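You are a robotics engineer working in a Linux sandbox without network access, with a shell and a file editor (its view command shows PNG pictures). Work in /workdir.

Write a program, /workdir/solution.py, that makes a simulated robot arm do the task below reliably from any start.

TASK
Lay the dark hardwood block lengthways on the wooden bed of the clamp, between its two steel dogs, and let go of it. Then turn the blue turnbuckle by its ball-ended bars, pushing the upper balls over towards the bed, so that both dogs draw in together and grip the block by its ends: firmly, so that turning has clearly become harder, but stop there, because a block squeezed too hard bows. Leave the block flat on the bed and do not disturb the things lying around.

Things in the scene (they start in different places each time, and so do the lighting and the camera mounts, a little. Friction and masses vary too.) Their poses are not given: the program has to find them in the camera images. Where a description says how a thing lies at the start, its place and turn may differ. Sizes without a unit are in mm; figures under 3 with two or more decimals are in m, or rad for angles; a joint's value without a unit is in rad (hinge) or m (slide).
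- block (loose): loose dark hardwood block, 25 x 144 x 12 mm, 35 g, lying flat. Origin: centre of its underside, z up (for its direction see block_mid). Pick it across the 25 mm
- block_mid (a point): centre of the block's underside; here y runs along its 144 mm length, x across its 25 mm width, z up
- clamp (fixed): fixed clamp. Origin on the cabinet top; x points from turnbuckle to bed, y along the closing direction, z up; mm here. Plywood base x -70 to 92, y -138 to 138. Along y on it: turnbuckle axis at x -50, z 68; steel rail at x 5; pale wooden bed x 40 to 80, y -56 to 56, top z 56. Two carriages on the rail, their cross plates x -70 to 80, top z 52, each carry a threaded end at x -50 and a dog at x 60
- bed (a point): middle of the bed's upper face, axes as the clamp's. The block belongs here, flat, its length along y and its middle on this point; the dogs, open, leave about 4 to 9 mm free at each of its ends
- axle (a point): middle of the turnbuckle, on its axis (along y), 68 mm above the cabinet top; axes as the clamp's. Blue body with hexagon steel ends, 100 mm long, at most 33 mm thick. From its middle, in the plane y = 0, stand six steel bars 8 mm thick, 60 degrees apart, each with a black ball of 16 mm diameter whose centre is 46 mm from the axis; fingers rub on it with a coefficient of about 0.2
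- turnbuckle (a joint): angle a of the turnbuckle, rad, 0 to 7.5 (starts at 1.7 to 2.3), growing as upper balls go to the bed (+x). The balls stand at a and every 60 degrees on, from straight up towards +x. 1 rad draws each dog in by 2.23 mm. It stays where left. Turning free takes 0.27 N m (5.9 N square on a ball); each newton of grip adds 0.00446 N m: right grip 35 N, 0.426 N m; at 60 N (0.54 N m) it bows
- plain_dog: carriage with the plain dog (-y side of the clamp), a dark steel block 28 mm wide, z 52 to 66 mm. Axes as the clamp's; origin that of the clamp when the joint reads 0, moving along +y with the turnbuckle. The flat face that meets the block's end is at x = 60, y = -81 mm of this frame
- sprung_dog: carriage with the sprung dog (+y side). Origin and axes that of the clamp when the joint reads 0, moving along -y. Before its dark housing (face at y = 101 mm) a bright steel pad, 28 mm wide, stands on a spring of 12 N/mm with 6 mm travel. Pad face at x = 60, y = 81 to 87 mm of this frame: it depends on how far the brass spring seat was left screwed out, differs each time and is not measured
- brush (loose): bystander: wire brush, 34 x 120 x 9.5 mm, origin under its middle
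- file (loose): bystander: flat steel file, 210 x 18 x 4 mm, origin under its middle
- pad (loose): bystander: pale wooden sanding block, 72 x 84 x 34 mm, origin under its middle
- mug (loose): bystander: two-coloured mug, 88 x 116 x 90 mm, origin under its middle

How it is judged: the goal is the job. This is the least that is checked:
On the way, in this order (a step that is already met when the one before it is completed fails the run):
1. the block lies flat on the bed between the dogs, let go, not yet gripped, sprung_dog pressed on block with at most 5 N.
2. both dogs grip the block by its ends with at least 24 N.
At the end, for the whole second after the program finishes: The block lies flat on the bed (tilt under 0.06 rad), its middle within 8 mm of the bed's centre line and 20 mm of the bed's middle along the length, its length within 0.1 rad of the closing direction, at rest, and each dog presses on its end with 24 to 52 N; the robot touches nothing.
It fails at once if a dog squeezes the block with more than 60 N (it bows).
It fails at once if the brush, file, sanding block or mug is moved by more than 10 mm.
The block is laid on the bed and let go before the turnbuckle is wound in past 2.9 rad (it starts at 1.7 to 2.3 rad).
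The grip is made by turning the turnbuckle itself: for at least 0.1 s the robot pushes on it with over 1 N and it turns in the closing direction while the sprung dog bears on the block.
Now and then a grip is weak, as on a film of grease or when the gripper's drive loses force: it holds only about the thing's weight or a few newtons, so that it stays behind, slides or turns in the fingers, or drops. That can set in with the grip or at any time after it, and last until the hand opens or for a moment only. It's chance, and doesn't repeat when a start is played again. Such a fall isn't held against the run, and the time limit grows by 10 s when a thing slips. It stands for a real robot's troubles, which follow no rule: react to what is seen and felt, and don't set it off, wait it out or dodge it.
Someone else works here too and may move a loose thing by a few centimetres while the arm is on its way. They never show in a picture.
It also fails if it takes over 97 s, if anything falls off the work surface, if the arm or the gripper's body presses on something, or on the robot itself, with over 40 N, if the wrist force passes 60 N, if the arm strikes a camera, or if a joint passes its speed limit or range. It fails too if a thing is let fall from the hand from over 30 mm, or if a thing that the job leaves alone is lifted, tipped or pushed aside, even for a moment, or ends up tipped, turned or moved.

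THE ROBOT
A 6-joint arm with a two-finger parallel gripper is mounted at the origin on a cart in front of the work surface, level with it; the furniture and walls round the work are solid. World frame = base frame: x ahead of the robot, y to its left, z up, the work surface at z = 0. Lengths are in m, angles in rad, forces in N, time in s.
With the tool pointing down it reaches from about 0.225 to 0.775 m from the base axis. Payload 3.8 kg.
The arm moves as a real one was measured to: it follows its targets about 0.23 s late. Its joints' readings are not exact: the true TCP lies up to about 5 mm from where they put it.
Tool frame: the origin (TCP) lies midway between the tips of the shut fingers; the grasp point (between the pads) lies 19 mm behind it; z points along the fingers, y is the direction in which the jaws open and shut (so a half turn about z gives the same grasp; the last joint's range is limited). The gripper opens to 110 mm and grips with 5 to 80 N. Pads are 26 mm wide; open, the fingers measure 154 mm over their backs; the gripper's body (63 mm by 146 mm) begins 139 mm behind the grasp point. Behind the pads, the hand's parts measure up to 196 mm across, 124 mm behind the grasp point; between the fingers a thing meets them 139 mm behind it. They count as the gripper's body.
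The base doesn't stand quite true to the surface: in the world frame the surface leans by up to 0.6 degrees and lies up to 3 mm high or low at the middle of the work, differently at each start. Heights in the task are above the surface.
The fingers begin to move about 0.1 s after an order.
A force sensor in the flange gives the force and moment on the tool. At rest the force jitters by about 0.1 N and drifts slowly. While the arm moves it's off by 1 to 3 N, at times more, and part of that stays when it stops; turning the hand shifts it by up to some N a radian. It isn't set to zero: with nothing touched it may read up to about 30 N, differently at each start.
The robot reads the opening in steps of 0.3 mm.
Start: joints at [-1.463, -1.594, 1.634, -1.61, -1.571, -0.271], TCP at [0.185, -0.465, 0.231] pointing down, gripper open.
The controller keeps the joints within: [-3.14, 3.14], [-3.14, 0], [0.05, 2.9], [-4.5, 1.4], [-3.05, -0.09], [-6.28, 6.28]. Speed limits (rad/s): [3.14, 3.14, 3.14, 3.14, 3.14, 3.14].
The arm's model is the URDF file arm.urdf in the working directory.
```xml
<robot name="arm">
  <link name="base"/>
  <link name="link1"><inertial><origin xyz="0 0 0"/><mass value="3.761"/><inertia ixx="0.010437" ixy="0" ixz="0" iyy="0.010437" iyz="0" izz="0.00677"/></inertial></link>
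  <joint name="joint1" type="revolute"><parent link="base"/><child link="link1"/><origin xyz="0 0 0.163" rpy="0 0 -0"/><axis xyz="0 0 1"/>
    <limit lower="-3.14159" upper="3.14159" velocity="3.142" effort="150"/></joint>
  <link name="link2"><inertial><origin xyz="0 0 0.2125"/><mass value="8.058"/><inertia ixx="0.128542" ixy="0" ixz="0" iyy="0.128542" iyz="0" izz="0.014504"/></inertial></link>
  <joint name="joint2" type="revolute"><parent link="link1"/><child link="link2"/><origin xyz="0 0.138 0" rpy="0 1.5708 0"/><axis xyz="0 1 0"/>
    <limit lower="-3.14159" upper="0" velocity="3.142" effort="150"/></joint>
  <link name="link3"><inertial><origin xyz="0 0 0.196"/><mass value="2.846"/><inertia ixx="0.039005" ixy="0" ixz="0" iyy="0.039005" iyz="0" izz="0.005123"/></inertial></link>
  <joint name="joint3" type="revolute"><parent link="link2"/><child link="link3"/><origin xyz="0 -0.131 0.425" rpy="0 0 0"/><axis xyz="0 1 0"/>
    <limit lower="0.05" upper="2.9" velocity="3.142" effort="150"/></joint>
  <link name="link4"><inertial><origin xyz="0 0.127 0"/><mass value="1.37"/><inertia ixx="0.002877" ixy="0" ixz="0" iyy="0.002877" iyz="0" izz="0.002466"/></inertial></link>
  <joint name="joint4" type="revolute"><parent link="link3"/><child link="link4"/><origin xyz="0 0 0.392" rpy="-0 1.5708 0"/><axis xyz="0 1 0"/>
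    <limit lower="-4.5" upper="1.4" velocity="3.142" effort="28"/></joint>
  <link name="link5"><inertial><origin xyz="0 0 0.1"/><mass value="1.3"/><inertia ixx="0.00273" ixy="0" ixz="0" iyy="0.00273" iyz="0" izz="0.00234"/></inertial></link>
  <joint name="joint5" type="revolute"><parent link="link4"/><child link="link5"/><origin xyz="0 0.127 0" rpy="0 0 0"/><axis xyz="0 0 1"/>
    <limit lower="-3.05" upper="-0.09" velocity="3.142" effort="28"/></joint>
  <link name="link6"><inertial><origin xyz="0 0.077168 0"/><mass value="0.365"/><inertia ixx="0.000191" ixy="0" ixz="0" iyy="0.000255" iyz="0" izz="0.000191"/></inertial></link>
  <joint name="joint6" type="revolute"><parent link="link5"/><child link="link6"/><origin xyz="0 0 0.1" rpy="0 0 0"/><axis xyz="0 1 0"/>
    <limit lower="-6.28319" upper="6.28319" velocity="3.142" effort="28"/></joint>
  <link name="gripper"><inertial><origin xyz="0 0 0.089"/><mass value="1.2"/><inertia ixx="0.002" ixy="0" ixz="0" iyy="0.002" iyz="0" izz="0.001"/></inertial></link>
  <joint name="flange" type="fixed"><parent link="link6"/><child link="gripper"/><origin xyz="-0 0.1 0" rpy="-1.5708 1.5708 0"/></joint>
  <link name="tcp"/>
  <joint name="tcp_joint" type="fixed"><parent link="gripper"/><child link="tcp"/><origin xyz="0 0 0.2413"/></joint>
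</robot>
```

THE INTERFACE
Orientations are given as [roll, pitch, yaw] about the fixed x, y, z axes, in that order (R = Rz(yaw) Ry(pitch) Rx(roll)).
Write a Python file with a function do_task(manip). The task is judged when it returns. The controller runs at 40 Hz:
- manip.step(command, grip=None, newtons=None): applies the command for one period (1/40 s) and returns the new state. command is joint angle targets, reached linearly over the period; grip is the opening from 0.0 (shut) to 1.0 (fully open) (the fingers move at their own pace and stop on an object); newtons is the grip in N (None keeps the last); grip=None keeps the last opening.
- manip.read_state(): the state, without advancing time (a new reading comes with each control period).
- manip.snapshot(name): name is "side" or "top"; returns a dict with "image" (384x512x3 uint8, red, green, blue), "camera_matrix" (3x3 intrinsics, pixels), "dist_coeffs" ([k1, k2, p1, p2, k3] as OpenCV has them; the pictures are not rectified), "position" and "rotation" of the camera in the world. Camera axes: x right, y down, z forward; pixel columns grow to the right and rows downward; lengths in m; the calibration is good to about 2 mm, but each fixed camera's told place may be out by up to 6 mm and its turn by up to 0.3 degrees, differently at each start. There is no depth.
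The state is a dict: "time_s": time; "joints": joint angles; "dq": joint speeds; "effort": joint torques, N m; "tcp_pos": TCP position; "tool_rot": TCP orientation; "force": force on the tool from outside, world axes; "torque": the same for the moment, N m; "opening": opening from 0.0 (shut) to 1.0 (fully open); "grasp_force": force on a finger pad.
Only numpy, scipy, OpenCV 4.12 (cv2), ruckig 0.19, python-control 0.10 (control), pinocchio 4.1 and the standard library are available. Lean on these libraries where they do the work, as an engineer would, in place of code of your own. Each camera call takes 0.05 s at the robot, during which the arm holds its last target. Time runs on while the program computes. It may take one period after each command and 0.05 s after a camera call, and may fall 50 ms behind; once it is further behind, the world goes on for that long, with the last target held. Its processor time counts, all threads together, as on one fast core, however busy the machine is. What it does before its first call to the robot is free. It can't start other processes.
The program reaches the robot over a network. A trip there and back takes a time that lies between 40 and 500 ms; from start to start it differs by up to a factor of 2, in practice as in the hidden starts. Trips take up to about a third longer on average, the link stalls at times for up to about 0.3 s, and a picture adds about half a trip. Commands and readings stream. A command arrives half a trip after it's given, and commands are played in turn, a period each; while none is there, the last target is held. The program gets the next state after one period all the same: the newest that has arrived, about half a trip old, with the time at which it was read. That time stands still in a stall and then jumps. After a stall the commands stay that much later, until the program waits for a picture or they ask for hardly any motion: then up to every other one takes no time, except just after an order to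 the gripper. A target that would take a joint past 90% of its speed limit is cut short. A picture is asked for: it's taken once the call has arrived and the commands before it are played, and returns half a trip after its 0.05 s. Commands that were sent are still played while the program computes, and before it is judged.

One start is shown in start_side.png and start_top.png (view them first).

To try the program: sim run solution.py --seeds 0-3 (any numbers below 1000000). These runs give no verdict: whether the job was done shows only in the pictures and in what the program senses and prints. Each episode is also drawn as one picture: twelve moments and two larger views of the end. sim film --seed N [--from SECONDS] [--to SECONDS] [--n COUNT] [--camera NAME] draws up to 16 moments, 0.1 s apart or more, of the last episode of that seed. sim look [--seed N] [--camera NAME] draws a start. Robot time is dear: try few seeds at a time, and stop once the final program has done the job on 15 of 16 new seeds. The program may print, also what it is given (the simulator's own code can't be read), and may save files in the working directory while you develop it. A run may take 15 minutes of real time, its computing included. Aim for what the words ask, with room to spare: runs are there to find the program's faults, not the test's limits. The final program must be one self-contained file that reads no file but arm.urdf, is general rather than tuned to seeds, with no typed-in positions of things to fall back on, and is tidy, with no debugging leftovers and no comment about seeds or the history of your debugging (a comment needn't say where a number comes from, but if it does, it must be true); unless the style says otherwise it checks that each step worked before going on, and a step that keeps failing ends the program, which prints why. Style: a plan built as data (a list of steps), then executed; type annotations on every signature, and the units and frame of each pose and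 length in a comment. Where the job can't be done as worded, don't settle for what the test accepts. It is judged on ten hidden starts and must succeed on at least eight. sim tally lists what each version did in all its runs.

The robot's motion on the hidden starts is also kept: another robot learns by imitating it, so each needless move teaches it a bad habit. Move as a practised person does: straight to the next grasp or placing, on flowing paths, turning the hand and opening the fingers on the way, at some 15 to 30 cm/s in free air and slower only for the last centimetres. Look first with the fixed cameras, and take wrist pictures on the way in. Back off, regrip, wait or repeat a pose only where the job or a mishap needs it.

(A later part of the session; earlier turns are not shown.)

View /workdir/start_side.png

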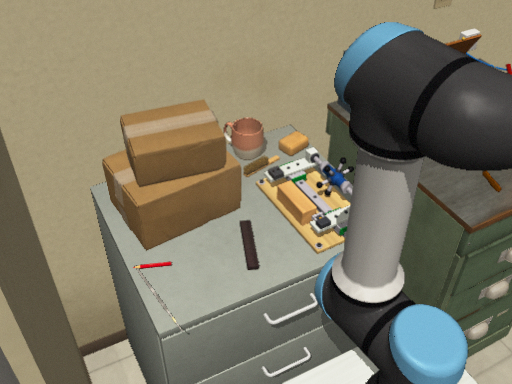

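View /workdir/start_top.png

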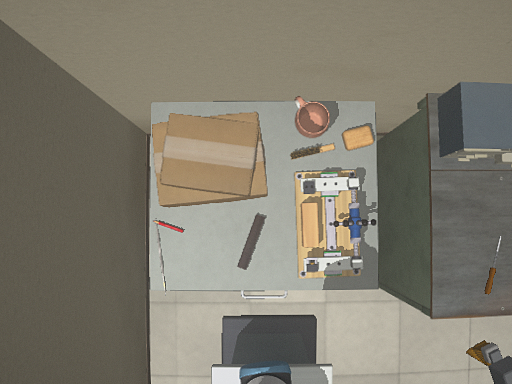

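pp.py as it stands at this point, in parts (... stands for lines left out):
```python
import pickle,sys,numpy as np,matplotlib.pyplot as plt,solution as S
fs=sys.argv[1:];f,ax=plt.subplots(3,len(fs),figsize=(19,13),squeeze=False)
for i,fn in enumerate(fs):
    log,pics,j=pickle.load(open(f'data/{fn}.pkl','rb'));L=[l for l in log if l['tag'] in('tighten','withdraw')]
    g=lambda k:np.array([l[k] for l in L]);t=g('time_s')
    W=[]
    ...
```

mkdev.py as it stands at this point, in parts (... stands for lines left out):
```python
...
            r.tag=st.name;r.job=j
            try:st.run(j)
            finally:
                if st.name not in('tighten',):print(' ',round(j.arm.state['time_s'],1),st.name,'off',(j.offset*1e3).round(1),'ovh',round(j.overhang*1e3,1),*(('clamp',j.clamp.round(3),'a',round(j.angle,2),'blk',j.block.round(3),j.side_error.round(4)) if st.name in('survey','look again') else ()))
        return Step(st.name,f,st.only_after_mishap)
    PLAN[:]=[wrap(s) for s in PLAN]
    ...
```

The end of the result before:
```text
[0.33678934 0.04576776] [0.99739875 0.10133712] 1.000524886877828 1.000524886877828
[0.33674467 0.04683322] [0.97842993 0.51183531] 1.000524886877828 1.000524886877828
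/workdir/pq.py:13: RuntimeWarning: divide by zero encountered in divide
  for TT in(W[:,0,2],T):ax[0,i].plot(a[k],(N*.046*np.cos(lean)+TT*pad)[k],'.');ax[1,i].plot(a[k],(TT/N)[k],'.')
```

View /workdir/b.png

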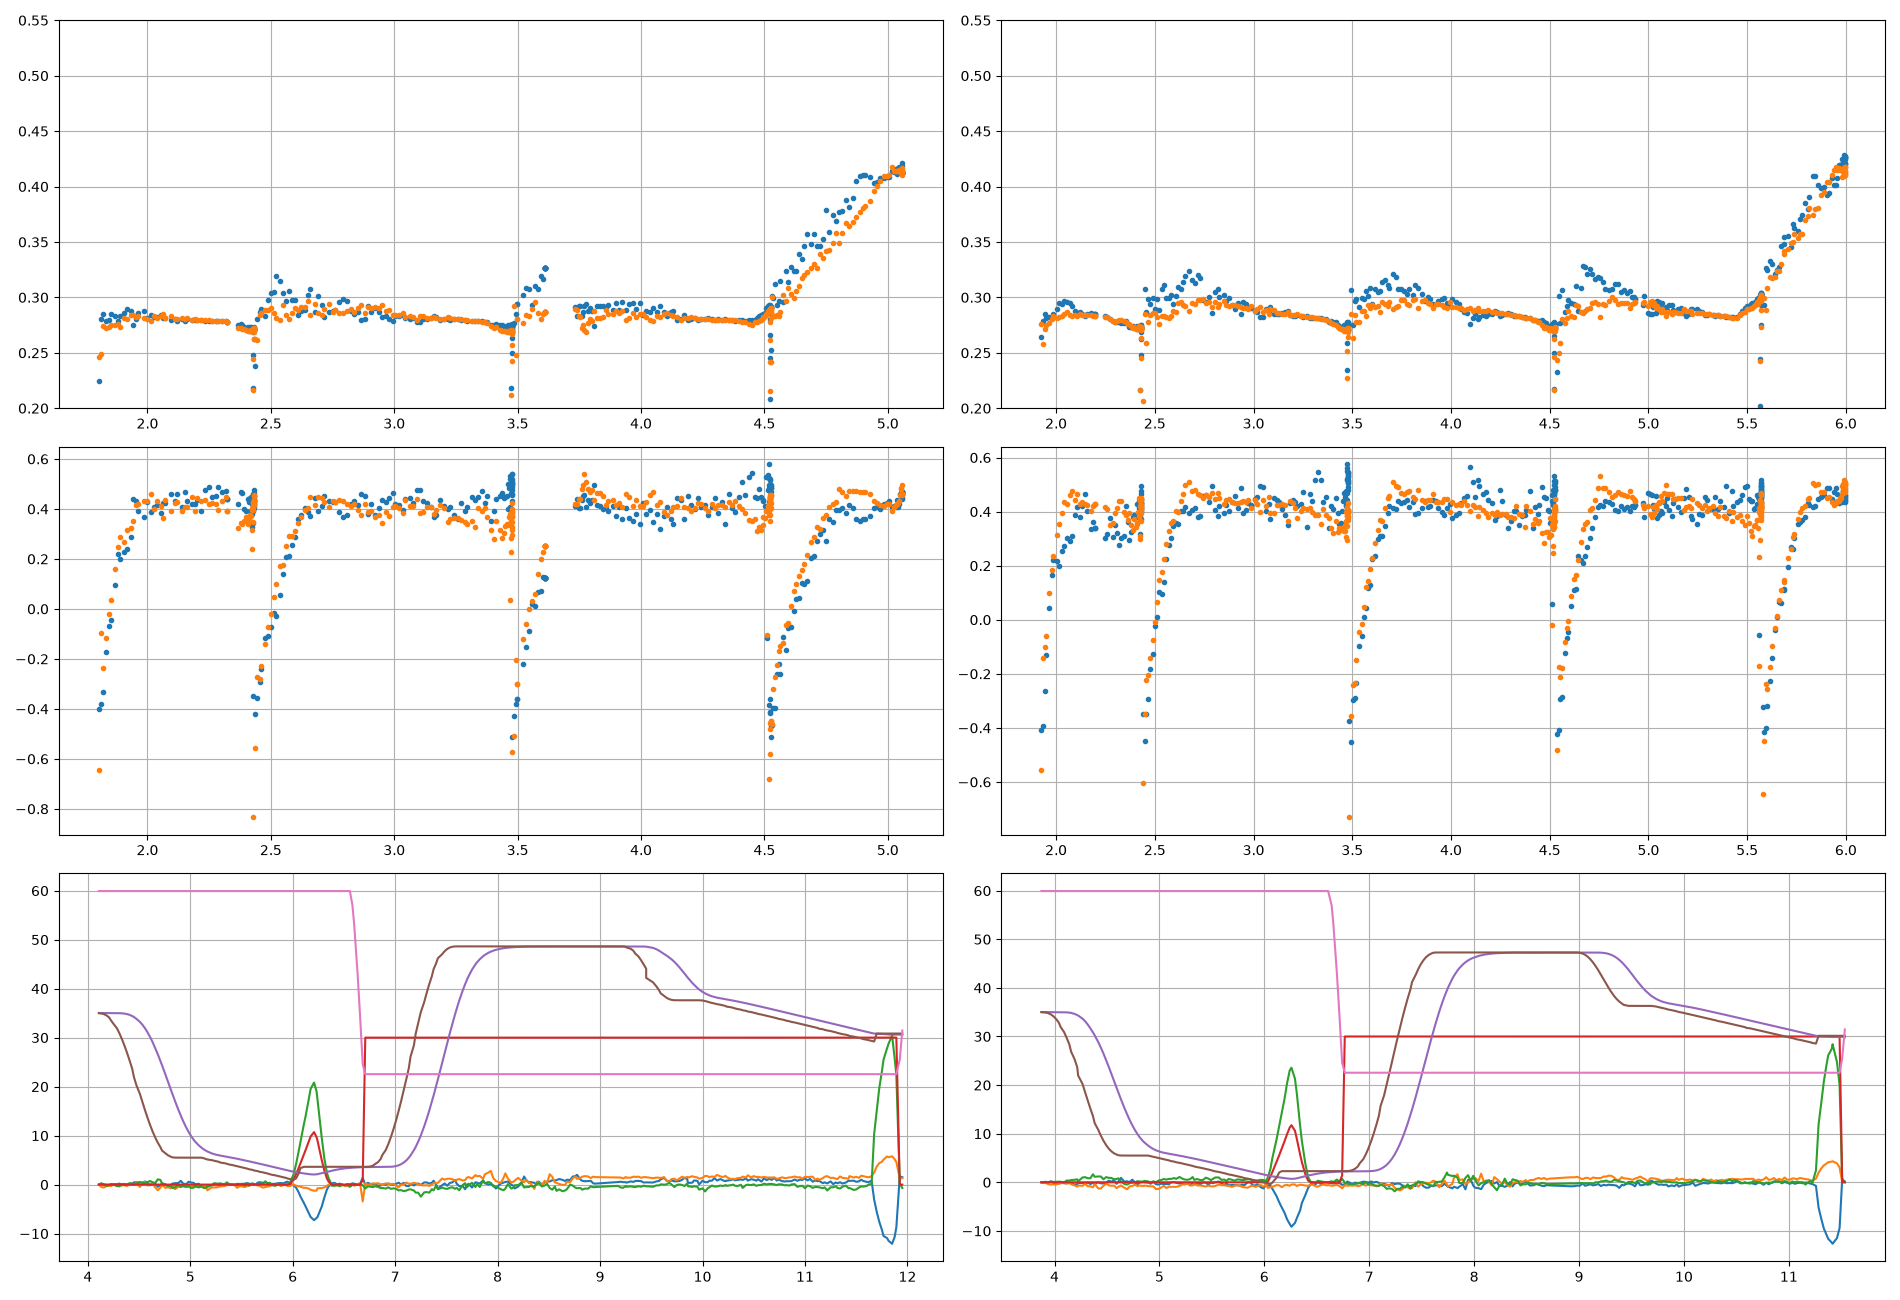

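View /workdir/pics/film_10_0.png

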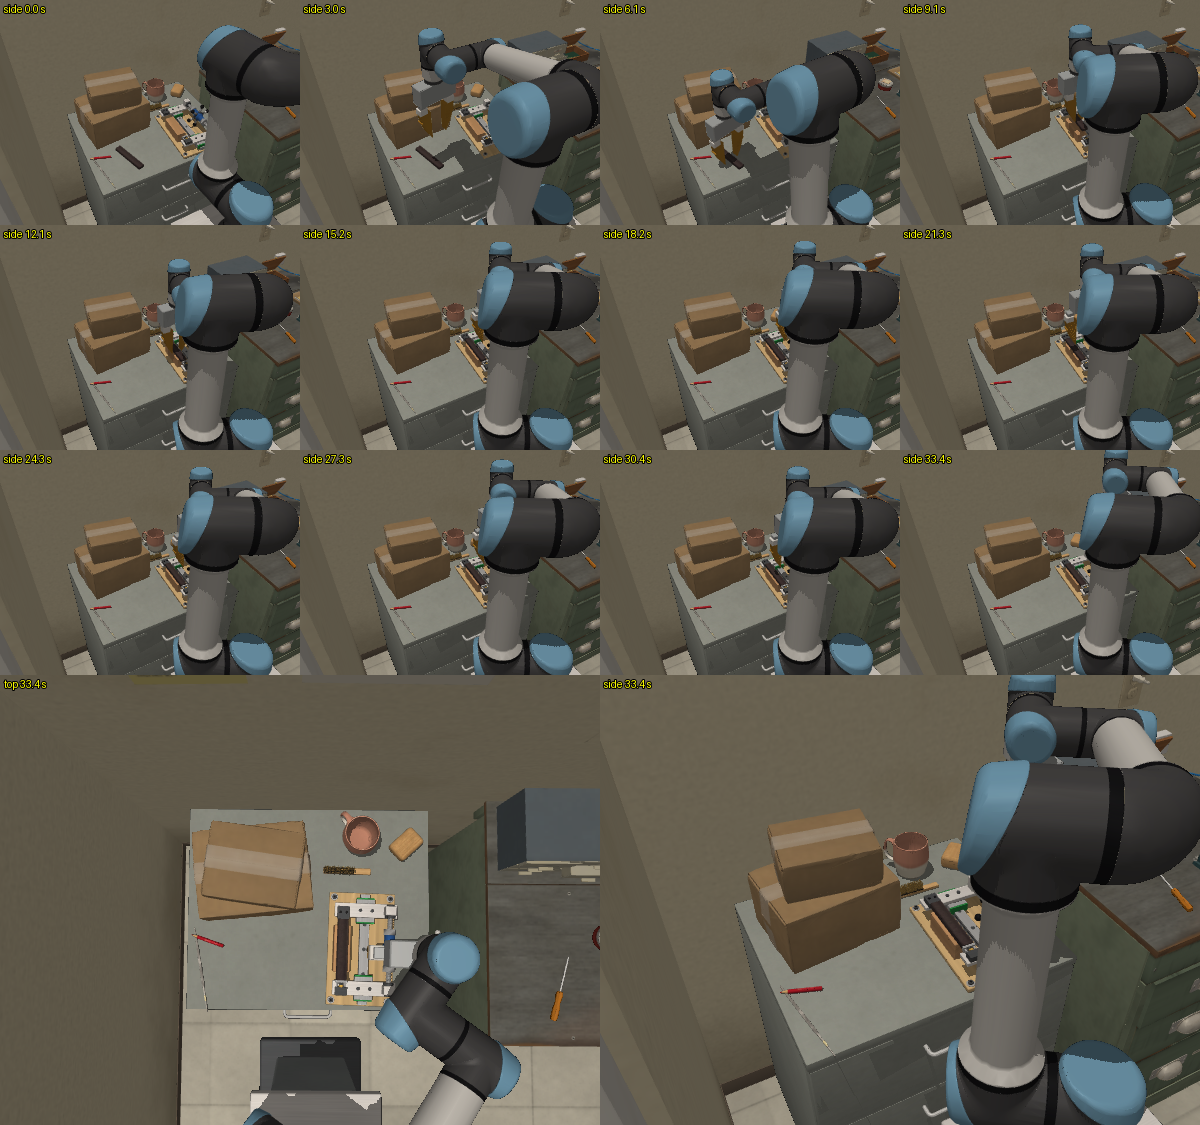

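```bash
cd /workdir; cat > ed.py <<'E'
s=open('solution.py').read()
def R(a,b):
    global s
    assert s.count(a)==1,a
    s=s.replace(a,b)
R('''TOOL_LENGTH = 0.2413    # m, tool frame: force sensor to TCP
FULL_OPENING = 0.110    # m
''','''MOMENT_LEVER = 0.3413   # m, tool frame: from the point the sensed moment refers to, to the TCP
FULL_OPENING = 0.110    # m
OPEN_PAD = 0.0565       # m, tool frame: from the TCP to where a pad of the open hand meets a ball
FINGER_THICKNESS = 0.030    # m, at the height of the bed when the tip is on the work surface
ARM_GIVE = 0.00018      # m by which the hand stays behind its target for each N it pushes
''')
R('''BED_HALF_WIDTH = 0.020
''','''BED_HALF_WIDTH = 0.020
BODY = np.array([[-0.070, -0.138], [0.080, 0.138]])     # x and y extent of what stands on the base
''')
R("PICK_OPENING = 0.060 ","PICK_OPENING = 0.050 ")
R("PUSH_RATE = 0.55        # rad/s\nGRIP_GOAL, GRIP_ENOUGH = 37.0, 32.0     # N","""PUSH_RATE = 0.8         # rad/s
GRIP_GOAL, GRIP_ENOUGH = 37.0, 32.0     # N
GRIP_FELT = 7.0         # N, the least grip that stands out from free turning
FEEL_SPAN = 0.2         # rad of turning over which the grip is judged""")
R('''    def move(self, *legs: Leg) -> None:
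        """Play the legs through what should be free air."""
''','''    def move(self, *legs: Leg) -> None:
        """Play the legs to their end."""
''')
R('''        self.grip = 1.0
''','''        self.grip = 1.0     # opening asked for, as a share of the full opening
''')
R('''    def raw_wrench(''','''    @property
    def pad_force(self) -> float:
        """Mean of the forces on the two pads, N."""
        return self.state["grasp_force"]

    def raw_wrench(''')
R('''    def tool_rotation(self) -> Array:
''','''    def tool_rotation(self) -> Array:
        """The tool's axes in the arm frame."""
''')
R('''    def tare(self) -> None:
''','''    def tare(self) -> None:
        """Take the last few readings as the sensor's zero."""
''')
R('''    def feel_down(self, floor: float, speed: float, touching: Callable[[], bool]) -> Array | None:
        """Sink at `speed` (m/s) until `touching`; the TCP (m, arm frame) there, or None at arm z `floor`."""
        while self.position[2] > floor + 0.0005:
            if touching():
                return self.position
            lowest = max(floor, self.position[2] - 0.45 * speed)    # do not run on while the link stalls
            z = min(self.target[2], max(self.target[2] - speed * PERIOD, lowest))
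            self.command(np.r_[self.target[:2], z, self.target[3]])
        return None
''','''    def feel_down(self, floor: float, speed: float, touching: Callable[[], bool]) -> float | None:
        """Sink at `speed` (m/s) until `touching`; the arm z (m) there, or None once the target is at z `floor`."""
        for _ in range(round(8.0 / PERIOD)):
            if touching():
                return float(self.position[2])
            if self.target[2] <= floor:
                break
            lowest = self.position[2] - 0.45 * speed    # do not run on while the link stalls
            z = min(self.target[2], max(self.target[2] - speed * PERIOD, lowest))
            self.command(at_level(self.target, z))
        return None
''')
R('''def nearest(''','''def at_level(pose: Array, z: float) -> Array:
    """`pose` with its z (m) replaced."""
    return np.r_[pose[:2], z, pose[3]]


def nearest(''')
s=s[:s.index('# ---------------------------------------------------------------- the job')]+'''# ---------------------------------------------------------------- the job

@dataclass
class Job:
    """What is known so far."""
    arm: Arm
    clamp: Array = field(default_factory=lambda: np.zeros(4))       # pose, scene
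    block: Array = field(default_factory=lambda: np.zeros(4))       # pose, scene, where last seen lying
    offset: Array = field(default_factory=lambda: np.zeros(3))      # m, arm minus scene
    side_error: Array = field(default_factory=lambda: np.zeros(4))  # a pose as the side camera tells it, minus scene
    just_found: bool = False    # the block was found anew from above and has not been touched since
    overhang: float = 0.0       # m, clamp y of the held block's middle from the TCP
    felt_flat: bool = False     # the block was set down at the height of the bed
    angle: float = 0.0          # rad, turnbuckle
    efforts: list[tuple[float, float]] = field(default_factory=list)    # turnbuckle angle (rad), torque (N m)

    def hand_at(self, point: Any) -> Array:
        """Hand pose (arm frame) with the TCP at `point` (m, clamp frame) and the jaws along the clamp's x."""
        yaw = nearest(self.clamp[3] + np.pi / 2, self.arm.target[3])
        return np.r_[from_frame(self.clamp, point) + self.offset, yaw]

    def hand_over_block(self, height: float) -> Array:
        """Hand pose (arm frame) with the TCP `height` (m) over the middle of the block's underside."""
        yaw = nearest(self.block[3], self.hand_at(BED)[3])
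        return np.r_[self.block[:3] + self.offset + [0.0, 0.0, height], yaw]

    def shifted(self, pose: Array, shift: Any) -> Array:
        """`pose` moved by `shift` (m, clamp axes)."""
        return pose + np.r_[turn(self.clamp[3]) @ shift, 0.0]

    def in_clamp(self, position: Array) -> Array:
        """A point of the arm frame in the clamp frame, m."""
        return into_frame(self.clamp, position - self.offset)

    def block_on_bed(self, y: float = 0.0, z: float = BED[2]) -> Array:
        """Pose (scene) of the block in line with the bed at clamp `y` and `z`, its +x end at the plain dog."""
        return np.r_[from_frame(self.clamp, [BED[0], y, z]), self.clamp[3] - np.pi / 2]

    def room(self) -> float:
        """Gap (m) between the plain dog and the end of a block centred on the bed."""
        return DOG_FACE - LEAD * self.angle - BLOCK_LENGTH / 2

    def block_on_surface(self) -> bool:
        return self.block[2] < BLOCK_HEIGHT

    def hand_empty(self) -> bool:
        """Whether the shutting fingers have met nothing."""
        return self.arm.opening < BLOCK_HEIGHT / 2

    def register_hand(self, top: View) -> None:
        """Tie the arm's x and y to the top camera's, from a picture of the arm at rest."""
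        seen = find_hand(top, self.arm.target[:3] - self.offset)
        if seen is not None:
            self.offset = self.arm.target[:3] - seen


def survey(job: Job) -> None:
    """Find the clamp, its turnbuckle's angle and the block before moving."""
    top, side = job.arm.look("top"), job.arm.look("side")
    job.clamp = find_clamp(top)
    job.angle = find_angle(top, job.clamp, START_ANGLES[0] - 0.1, START_ANGLES[1] + 0.1)
    block = find_block(top, job.block_on_bed(z=0.0)[:3], SEARCH_REACH)
    if block is None:
        raise Setback("the block is not to be seen", "survey")
    job.block = block
    sideways = find_block(side, block[:3], 0.03)
    if sideways is not None:
        job.side_error = np.r_[sideways[:3], nearest(sideways[3], block[3])] - block


def clear_view(job: Job) -> View:
    """Lift the empty hand out of the top camera's way and take a picture."""
    arm = job.arm
    clear = job.hand_at([-0.08, 0.11, 0.16])
    if np.linalg.norm(clear[:3] - arm.target[:3]) > 0.01:
        up = at_level(arm.target, clear[2])
        arm.move(Leg(up, 0.9), Leg(clear, pace(up, clear), 0.4))
        arm.arrive(0.003)
    return arm.look("top")


def find_block_again(job: Job) -> str | None:
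    """Find the block after a mishap; if it has come to lie well on the bed, leave it there."""
    job.arm.set_opening(PICK_OPENING)
    top = clear_view(job)
    job.just_found, job.felt_flat = True, False
    block = find_block(top, job.block_on_bed()[:3], 0.05)
    if block is not None:
        across, along, _ = into_frame(job.clamp, block[:3]) - BED
        askew = nearest(block[3] - job.block_on_bed()[3], 0.0)
        if abs(across) < 0.004 and abs(along) < job.room() - 0.002 and abs(askew) < 0.04:
            return "approach turnbuckle"
    if block is None or abs(across) > BED_HALF_WIDTH + 0.005:
        block = find_block(top, job.block_on_bed(z=0.0)[:3], SEARCH_REACH)
    if block is None:
        raise Setback("the block is not to be seen", "find block again")
    job.block = block
    return None


def approach_block(job: Job) -> None:
    """Fly to just over the block and see where the hand is and whether the block has been moved."""
    arm = job.arm
    arm.set_opening(PICK_OPENING)
    hover = job.hand_over_block(HOVER)
    over = at_level(hover, max(hover[2], arm.target[2]))
    flight = pace(arm.target, hover, 0.30)
    sink = max(0.5 * flight, 0.7)
    arm.move(Leg(over, flight), Leg(hover, sink, min(sink - 0.2, flight)))
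    arm.arrive(0.003)
    job.register_hand(arm.look("top"))
    if job.just_found:
        return
    seen = find_block(arm.look("side"), job.block[:3], 0.08) if job.block_on_surface() else None
    if seen is None:
        raise Setback("the block is not under the hand", "find block again")
    seen = np.r_[seen[:3], nearest(seen[3], job.block[3])] - job.side_error
    if np.linalg.norm(seen[:2] - job.block[:2]) > 0.004 or abs(seen[3] - job.block[3]) > 0.05:
        print("the block has moved")
        job.block = seen


def lower_hand(job: Job) -> None:
    """Go down round the block.  On the work surface the fingertips feel for its height."""
    arm = job.arm
    job.just_found = False
    backs = [[0.0, side * (PICK_OPENING / 2 + FINGER_THICKNESS), 0.0] for side in (-1, 1)]
    fingers = into_frame(job.clamp, from_frame(job.block, backs))[:, :2]
    if job.block_on_surface() and np.any(np.all((BODY[0] < fingers) & (fingers < BODY[1]), axis=1)):
        raise Setback("the block lies too close to the clamp for the fingers")
    arm.tare()
    low = job.hand_over_block(0.011 if job.block_on_surface() else TIP_GAP)
    over = at_level(low, arm.target[2])
    sideways = pace(arm.target, over)
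    arm.move(Leg(over, sideways), Leg(low, 0.75, min(sideways, 0.4)))
    if job.block_on_surface():
        touch = arm.feel_down(low[2] - 0.026, 0.008, lambda: arm.pad_force > 0.2 or arm.wrench()[0, 2] > 4.0)
        if touch is None:
            raise Setback("the fingers felt no surface", "find block again")
        job.offset[2] = touch
        arm.command(job.hand_over_block(TIP_GAP))
        arm.hold_until(lambda: False, 0.15)
    else:
        arm.arrive(0.001)


def close_fingers(job: Job) -> None:
    """Shut the hand and feel that it has the block's width between its pads, firmly."""
    arm = job.arm
    arm.set_opening(0.0)
    arm.hold_until(lambda: arm.opening < BLOCK_WIDTH + 0.002, 1.2)
    firm = arm.hold_until(lambda: arm.pad_force > 0.6 * HAND_FORCE, 0.2)
    if abs(arm.opening - BLOCK_WIDTH) > 0.007:
        raise Setback("the fingers did not close on the block", "find block again")
    if not firm:
        arm.set_opening(PICK_OPENING)
        arm.hold_until(lambda: arm.opening > BLOCK_WIDTH + 0.01, 1.0)
        raise Setback("the grip is weak", "close fingers")


def carry_block(job: Job) -> None:
    """Lift the block over the bed, on a bow that keeps it from what stands behind, and see how it is held."""
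    arm = job.arm
    start = arm.target
    over = job.hand_at([BED[0], 0.004, CARRY_HEIGHT + TIP_GAP])
    up = at_level(start, over[2])
    bow = np.r_[min(start[0], over[0]), over[1:]]
    for _ in arm.follow(Leg(up, 0.9), Leg(bow, pace(up, bow), 0.55), Leg(over, 0.6, 0.5)):
        if job.hand_empty():
            arm.brake()
            left_behind = np.linalg.norm(arm.position[:2] - start[:2]) < 0.02 and job.block_on_surface()
            raise Setback("the block slipped from the fingers", "approach block" if left_behind else "find block again")
    arm.arrive(0.002)
    top = arm.look("top")
    if job.hand_empty():
        raise Setback("the block slipped from the fingers", "find block again")
    job.register_hand(top)
    tcp = job.in_clamp(arm.target[:3])
    shift = find_far_end(top, job.block_on_bed(tcp[1], CARRY_HEIGHT), 0.036)
    job.overhang = 0.0 if shift is None else -shift[0]
    if shift is None:
        print("the held block's end is hidden; it will be checked on the bed")
    else:       # the jaws centre the block, so it shows the hand's place across the bed better than the cap does
        job.offset -= turn(job.clamp[3]) @ [BED[0] + shift[1] - tcp[0], 0.0, 0.0]


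def lay_block(job: Job) -> None:
    """Lower the block between the dogs until it is carried, and let go."""
    arm = job.arm
    arm.tare()
    down = job.hand_at(BED + [0.0, 0.0007 - job.overhang, TIP_GAP])
    sideways = pace(arm.target, at_level(down, arm.target[2]), 0.1)
    arm.move(Leg(at_level(down, arm.target[2]), sideways), Leg(at_level(down, down[2] + 0.008), 0.7, 0.35))

    def carried() -> bool:
        return arm.wrench()[0, 2] > 2.5 or job.hand_empty()

    touch = arm.feel_down(down[2] + 0.003, 0.010, carried)
    if touch is None:
        touch = arm.feel_down(down[2] - 0.008, 0.005, carried)
    if job.hand_empty():
        raise Setback("the block slipped from the fingers", "find block again")
    if touch is None:
        raise Setback("the block met no bed")
    job.felt_flat = abs(touch - down[2]) < 0.003
    if job.felt_flat:
        job.offset[2] += touch - down[2]
    arm.set_opening(RELEASE_OPENING)
    arm.command(at_level(down, touch + 0.0005))
    if not arm.hold_until(lambda: arm.opening > BLOCK_WIDTH + 0.004, 1.5):
        raise Setback("the fingers did not open")


def push_pose(job: Job, lean: float, gap: float = 0.0) -> Array:
    """Hand pose (arm frame) with the open hand's rear pad `gap` (m) behind the ball at `lean`."""
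    return job.hand_at(ball_centre(lean) + [OPEN_PAD - BALL_RADIUS - gap, 0.0, -PUSH_DEPTH])


def next_lean(job: Job) -> float:
    """Lean of the ball to push next: the foremost one with a worthwhile way to go."""
    return nearest(job.angle, PUSH_END - 0.2 - BALL_PITCH / 2, BALL_PITCH)


def over_balls(job: Job, pose: Array) -> Array:
    """`pose` (arm frame) at the height at which the fingertips clear every ball."""
    return at_level(pose, job.hand_at(ball_centre(0.0))[2] + BALL_RADIUS + 0.006)


def approach_turnbuckle(job: Job) -> None:
    """Take the hand over the first ball, opening it on the way, and see that the block lies between the dogs."""
    arm = job.arm
    over = over_balls(job, push_pose(job, next_lean(job), PUSH_GAP))
    up = over_balls(job, arm.target)
    for time in arm.follow(Leg(up, 0.8), Leg(over, pace(up, over), 0.35)):
        if time > 0.85:
            arm.set_opening(FULL_OPENING)
    arm.arrive(0.003)
    if not job.just_found:
        shift = find_far_end(arm.look("top"), job.block_on_bed(), 0.02)
        if shift is None or abs(shift[1]) > 0.005 or abs(shift[0]) > job.room() - (0.0 if job.felt_flat else 0.0015):
            raise Setback("the block does not lie between the dogs", "find block again")
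    arm.hold_until(lambda: False, 0.1)
    arm.tare()


def find_balls_again(job: Job) -> None:
    """Read the turnbuckle's angle anew after a push that went astray, and come back over it."""
    job.angle = find_angle(clear_view(job), job.clamp, job.angle - BALL_PITCH / 2, job.angle + BALL_PITCH / 2)
    over = over_balls(job, push_pose(job, next_lean(job), PUSH_GAP))
    job.arm.move(Leg(over, pace(job.arm.target, over)))


def bearing_angle(efforts: Sequence[tuple[float, float]]) -> float | None:
    """The angle at which the dogs began to bear, from the rise in torque; None while there is no clear rise."""
    angles, torques = np.reshape(efforts, (-1, 2)).T
    free = angles < FIRST_BEARING - 0.05
    if free.all():
        return None
    latest = angles > angles[-1] - FEEL_SPAN
    grips = (torques[latest] - np.median(torques[free])) / TORQUE_PER_GRIP
    if np.median(grips) < GRIP_FELT:
        return None
    return float(np.median(angles[latest] - grips / GRIP_PER_RAD))


def grip_force(job: Job) -> float:
    """The dogs' force on the block, N."""
    bearing = bearing_angle(job.efforts)
    return 0.0 if bearing is None else GRIP_PER_RAD * (job.angle - bearing)


def goal_angle(job: Job) -> float:
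    """The angle that gives the right grip or, until the dogs are felt, the least that angle can be."""
    bearing = bearing_angle(job.efforts)
    if bearing is None:
        bearing = np.clip(job.angle - GRIP_FELT / GRIP_PER_RAD - FEEL_SPAN / 2, FIRST_BEARING, LAST_BEARING)
    return bearing + GRIP_GOAL / GRIP_PER_RAD


def feel_ball(job: Job) -> tuple[float, float, float]:
    """Lean of the ball at the rear pad, the pad's push on it (N) and the torque on the turnbuckle (N m)."""
    pad = job.in_clamp(job.arm.position)[0] - OPEN_PAD - AXLE[0]    # m, clamp x from the axle
    lean = float(np.arcsin(np.clip((pad + BALL_RADIUS) / BAR_LENGTH, -1, 1)))
    push = 2 * job.arm.pad_force
    # The ball also rubs along the pad.  The wrist's moment tells that with less noise than its force does.
    rub = (job.arm.wrench(job.clamp[3])[1, 1] - push * (MOMENT_LEVER - PUSH_DEPTH)) / OPEN_PAD
    return lean, push, push * BAR_LENGTH * np.cos(lean) + rub * pad


def reach_behind_ball(job: Job, lean: float) -> None:
    """Bring the rear finger down behind the ball at `lean`, hopping back over it after an earlier push."""
    arm = job.arm
    behind = push_pose(job, lean, PUSH_GAP)
    over = over_balls(job, behind)
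    legs = [Leg(behind, 0.6)]
    if np.linalg.norm(over[:3] - arm.target[:3]) > 0.005:
        back = job.shifted(arm.target, [-0.003, 0.0, 0.0])
        legs = [Leg(back, 0.2), Leg(over_balls(job, back), 0.5, 0.15), Leg(over, 0.8, 0.45), Leg(behind, 0.55, 0.3)]
    for _ in arm.follow(*legs):
        pass


def push_ball(job: Job, first: float) -> None:
    """Push the ball at lean `first` over the top, feeling the torque, and stop short if the grip comes right."""
    arm = job.arm
    upright = job.angle - first     # rad, the turnbuckle's angle when this ball stands straight up
    reach = BAR_LENGTH * np.cos(first)      # m of pad travel per rad, across the gap behind the ball
    profile, now, following = ruckig.Ruckig(1, PERIOD), ruckig.InputParameter(1), ruckig.OutputParameter(1)
    now.current_position = [first - PUSH_GAP / reach]
    now.max_velocity, now.max_acceleration, now.max_jerk = [PUSH_RATE], [5.0], [50.0]
    met, stamp, give, standing = None, None, 0.0, 0.0
    while standing < 0.8:
        goal = min(goal_angle(job) - upright + give, PUSH_END)
        now.target_position = [max(goal, now.current_position[0])]
        profile.update(now, following)
        following.pass_to_input(now)
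        sent = now.current_position[0]
        arm.command(push_pose(job, max(sent, first), reach * max(first - sent, 0.0)))
        lean, push, torque = feel_ball(job)
        if push > 30.0 or arm.wrench()[0, 2] > 15.0:
            arm.move(Leg(job.shifted(np.r_[arm.position, arm.target[3]], [-0.003, 0.0, 0.003]), 0.2))
            raise Setback("the finger is stuck on the turnbuckle", "find balls again")
        if push > 2.5 and arm.state["time_s"] != stamp:
            stamp, met = arm.state["time_s"], lean if met is None else met
            give = ARM_GIVE * push / (BAR_LENGTH * np.cos(lean))
            if lean > met + 0.05 and upright + lean > job.angle + 0.002:
                job.efforts.append((upright + lean, torque))
            job.angle = upright + lean
        standing = standing + PERIOD if sent > goal - 0.005 else 0.0
        if standing and met is not None and lean + give > sent - 0.04:
            break
    if met is None:
        raise Setback("the finger missed the ball", "find balls again")


def tighten(job: Job) -> None:
    """Push ball after ball over until the grip is firm."""
    for _ in range(8):
        if grip_force(job) >= GRIP_ENOUGH:
            print(f"gripped with about {grip_force(job):.0f} N at {job.angle:.2f} rad")
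            return
        if job.angle > LAST_BEARING + GRIP_ENOUGH / GRIP_PER_RAD and grip_force(job) == 0.0:
            break
        lean = next_lean(job)
        reach_behind_ball(job, lean)
        push_ball(job, lean)
    raise Setback("turning has not become hard enough")


def withdraw(job: Job) -> None:
    """Take the finger off the ball, lift the hand clear and see that the block is still in place."""
    arm = job.arm
    back = job.shifted(arm.target, [-0.005, 0.0, 0.0])
    clear = job.hand_at([-0.04, 0.0, 0.15])
    arm.move(Leg(back, 0.3), Leg(at_level(back, clear[2]), 0.7, 0.1), Leg(clear, 0.6, 0.4))
    arm.arrive(0.003)
    shift = find_far_end(arm.look("top"), job.block_on_bed(), 0.02)
    if shift is None or abs(shift[1]) > 0.007 or abs(shift[0] - job.room()) > 0.004:
        raise Setback("the block is not seen against the plain dog")


@dataclass(frozen=True)
class Step:
    """`run` may return the name of the step to go on from, and raises Setback if it did not work."""
    name: str
    run: Callable[[Job], str | None]
    only_after_mishap: bool = False


PLAN = [
    Step("survey", survey),
    Step("find block again", find_block_again, only_after_mishap=True),
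    Step("approach block", approach_block),
    Step("lower hand", lower_hand),
    Step("close fingers", close_fingers),
    Step("carry block", carry_block),
    Step("lay block", lay_block),
    Step("approach turnbuckle", approach_turnbuckle),
    Step("find balls again", find_balls_again, only_after_mishap=True),
    Step("tighten", tighten),
    Step("withdraw", withdraw),
]
MOST_FAILURES = 4   # of any one step


def do_task(manip: Any) -> None:
    """Run the plan, going on from another step where one asks for it."""
    job = Job(Arm(manip))
    names = [step.name for step in PLAN]
    failures = dict.fromkeys(names, 0)
    index, called_for = 0, None
    while index < len(PLAN):
        step = PLAN[index]
        try:
            called_for = step.run(job) if called_for or not step.only_after_mishap else None
        except Setback as setback:
            print(f"{step.name}: {setback}")
            failures[step.name] += 1
            called_for = setback.resume
            if called_for is None or failures[step.name] >= MOST_FAILURES:
                print("giving up")
                return
        index = names.index(called_for) if called_for else index + 1
    print("done")
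'''
R('''    for _ in arm.follow(*legs):
        pass
''','''    arm.move(*legs)
''')
R('''    def hold_until(''','''    def brake(self) -> None:
        """Come smoothly to rest from a move that was broken off."""
        for share in np.linspace(1, 0, 9)[1:-1]:
            self.command(self.target + self.stride * share / (share + 0.125))

    def hold(self, duration: float) -> None:
        """Keep the target for `duration` s."""
        self.move(Leg(self.target, duration))

    def hold_until(''')
R('''        for share in np.linspace(1, 0, 9)[1:-1]:
            self.command(self.target + self.stride * share / (share + 0.125))
''','''        for stride in np.linspace(self.stride, 0.0, 9)[1:]:
            self.command(self.target + stride)
''')
R('''        self.joints, self.target = joints, np.array(pose)''','''        self.joints, self.stride, self.target = joints, pose - self.target, np.array(pose)''')
R('''        self.grip = 1.0 ''','''        self.stride = np.zeros(4)   # the target's last change
        self.grip = 1.0 ''')
s=s.replace("arm.hold_until(lambda: False, ","arm.hold(")
R("HAND_FORCE = 30.0 ","SEARCH_REACH = 0.32     # m round the bed within which the block is looked for\nHAND_FORCE = 30.0 ")
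open('solution.py','w').write(s)
E
python ed.py; sed -i "s/'look again'/'find block again'/" mkdev.py; python mkdev.py; sim run dev.py --seeds 2-5
cat > pp.py <<'E'
import pickle,sys,numpy as np,matplotlib.pyplot as plt,solution as S
fs=sys.argv[1:];f,ax=plt.subplots(len(fs),3,figsize=(20,3.6*len(fs)),squeeze=False,width_ratios=[2,2,1])
for i,fn in enumerate(fs):
    log,pics,j=pickle.load(open(f'data/{fn}.pkl','rb'));L=log
    g=lambda k:np.array([l[k] for l in L]);t=g('time_s')
    W=[]
    for l in L:
        R=S.pin.rpy.rpyToMatrix(l['tool_rot']);W.append((np.array([l['force'],l['torque']])@R-l['zero'])@R.T@S.turn(j['clamp'][3]))
    W=np.array(W);P=S.into_frame(j['clamp'],g('tcp_pos')-j['offset'])
    ax[i,0].plot(t,P*1e3,t,g('opening')*110);ax[i,0].set_ylim(-60,250);ax[i,1].plot(t,W[:,0],t,2*g('grasp_force'));ax[i,1].set_ylim(-20,35);ax[i,1].set_title(fn)
    if j['efforts']:ax[i,2].plot(*np.array(j['efforts']).T,'.')
for a in ax.flat:a.grid()
plt.tight_layout();plt.savefig('b.png')
E
python pp.py $(ls -t data | head -4 | sed s/.pkl//)
```

View /workdir/b.png

```text
seed 2: ran (27.86 s, 0.07 s of it while the program computed)
  peaks (forces smoothed over 0.04 s; joint_speed as a share of its limit): {'wrist_N': 15.24, 'joint_speed': 0.42}; upsets: ['block was moved 19 mm at 2.7 s']
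  printed:
      0.0 survey off [0. 0. 0.] ovh 0.0 clamp [ 0.486 -0.163  0.     1.449] a 2.04 blk [0.436 0.149 0.    0.548] [ 0.0009  0.0061  0.     -0.0033]
    the block has moved
      3.4 approach block off [-5.7  0.8  0. ] ovh 0.0
      6.4 lower hand off [-5.7  0.8  1.6] ovh 0.0
      6.7 close fingers off [-5.7  0.8  1.6] ovh 0.0
       end [-1.   0.6  0. ]
      9.1 carry block off [-3.7  0.   1.6] ovh 1.0
      12.3 lay block off [-3.7  0.  -0.4] ovh 1.0
       end [-0.2  0.1  0. ]
      14.0 approach turnbuckle off [-3.7  0.  -0.4] ovh 1.0
    gripped with about 35 N at 5.10 rad
       end [-1.3 -0.   0. ]
      26.4 withdraw off [-3.7  0.  -0.4] ovh 1.0
    done
    r5114615
seed 3: ran (30.17 s, 0.07 s of it while the program computed)
  peaks (forces smoothed over 0.04 s; joint_speed as a share of its limit): {'wrist_N': 20.23, 'joint_speed': 0.44}; upsets: ['block was moved 25 mm at 2.1 s']
  printed:
      0.0 survey off [0. 0. 0.] ovh 0.0 clamp [ 0.471 -0.175  0.     1.596] a 1.78 blk [0.466 0.055 0.    2.531] [ 0.0002  0.004   0.     -0.0072]
    the block has moved
      3.2 approach block off [-1.7  5.7  0. ] ovh 0.0
      6.6 lower hand off [-1.7  5.7 -1.9] ovh 0.0
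      6.9 close fingers off [-1.7  5.7 -1.9] ovh 0.0
       end [-0.7  0.5  0. ]
      8.9 carry block off [-0.9  5.2 -1.9] ovh 0.7
      11.9 lay block off [-0.9  5.2 -2.6] ovh 0.7
       end [-1.9 -0.4  0. ]
      13.7 approach turnbuckle off [-0.9  5.2 -2.6] ovh 0.7
    gripped with about 36 N at 5.64 rad
       end [-3.7 -0.4  0. ]
      28.7 withdraw off [-0.9  5.2 -2.6] ovh 0.7
    done
    r5152903
seed 4: ran (25.83 s, 0.07 s of it while the program computed)
  peaks (forces smoothed over 0.04 s; joint_speed as a share of its limit): {'wrist_N': 16.83, 'joint_speed': 0.39}
  printed:
      0.0 survey off [0. 0. 0.] ovh 0.0 clamp [ 0.498 -0.14   0.     1.618] a 2.24 blk [0.434 0.087 0.    0.096] [ 0.0026 -0.0026  0.      0.0117]
      3.2 approach block off [ 2.  -0.3  0. ] ovh 0.0
      5.8 lower hand off [ 2.  -0.3  5.3] ovh 0.0
      6.1 close fingers off [ 2.  -0.3  5.3] ovh 0.0
       end [-0.4  0.7  0. ]
      8.1 carry block off [ 4.8 -0.8  5.3] ovh 0.4
      10.9 lay block off [ 4.8 -0.8  5.1] ovh 0.4
       end [0.4 0.4 0. ]
      12.5 approach turnbuckle off [ 4.8 -0.8  5.1] ovh 0.4
    gripped with about 35 N at 5.13 rad
       end [-2.5  0.3  0. ]
      24.4 withdraw off [ 4.8 -0.8  5.1] ovh 0.4
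    done
    r5379337
seed 5: ran (28.92 s, 0.07 s of it while the program computed)
  peaks (forces smoothed over 0.04 s; joint_speed as a share of its limit): {'wrist_N': 19.17, 'joint_speed': 0.38}
  printed:
      0.0 survey off [0. 0. 0.] ovh 0.0 clamp [ 0.515 -0.143  0.     1.503] a 1.7 blk [0.441 0.069 0.    0.331] [-0.0008  0.0003  0.      0.0055]
      3.3 approach block off [-0.8  1.7  0. ] ovh 0.0
      6.6 lower hand off [-0.8  1.7  1.2] ovh 0.0
      6.9 close fingers off [-0.8  1.7  1.2] ovh 0.0
       end [-3.   0.9  0. ]
      8.9 carry block off [0.9 0.7 1.2] ovh 3.0
      12.2 lay block off [ 0.9  0.7 -0.2] ovh 3.0
       end [-0.5 -0.8  0. ]
      14.1 approach turnbuckle off [ 0.9  0.7 -0.2] ovh 3.0
    gripped with about 32 N at 5.52 rad
       end [-3.3 -0.   0. ]
      27.4 withdraw off [ 0.9  0.7 -0.2] ovh 3.0
    done
    r5045347
seed 2 drawn, picture: /workdir/pics/film_14_2.png
seed 3 drawn, picture: /workdir/pics/film_14_3.png
seed 4 drawn, picture: /workdir/pics/film_14_4.png
seed 5 drawn, picture: /workdir/pics/film_14_5.png
4 run
```

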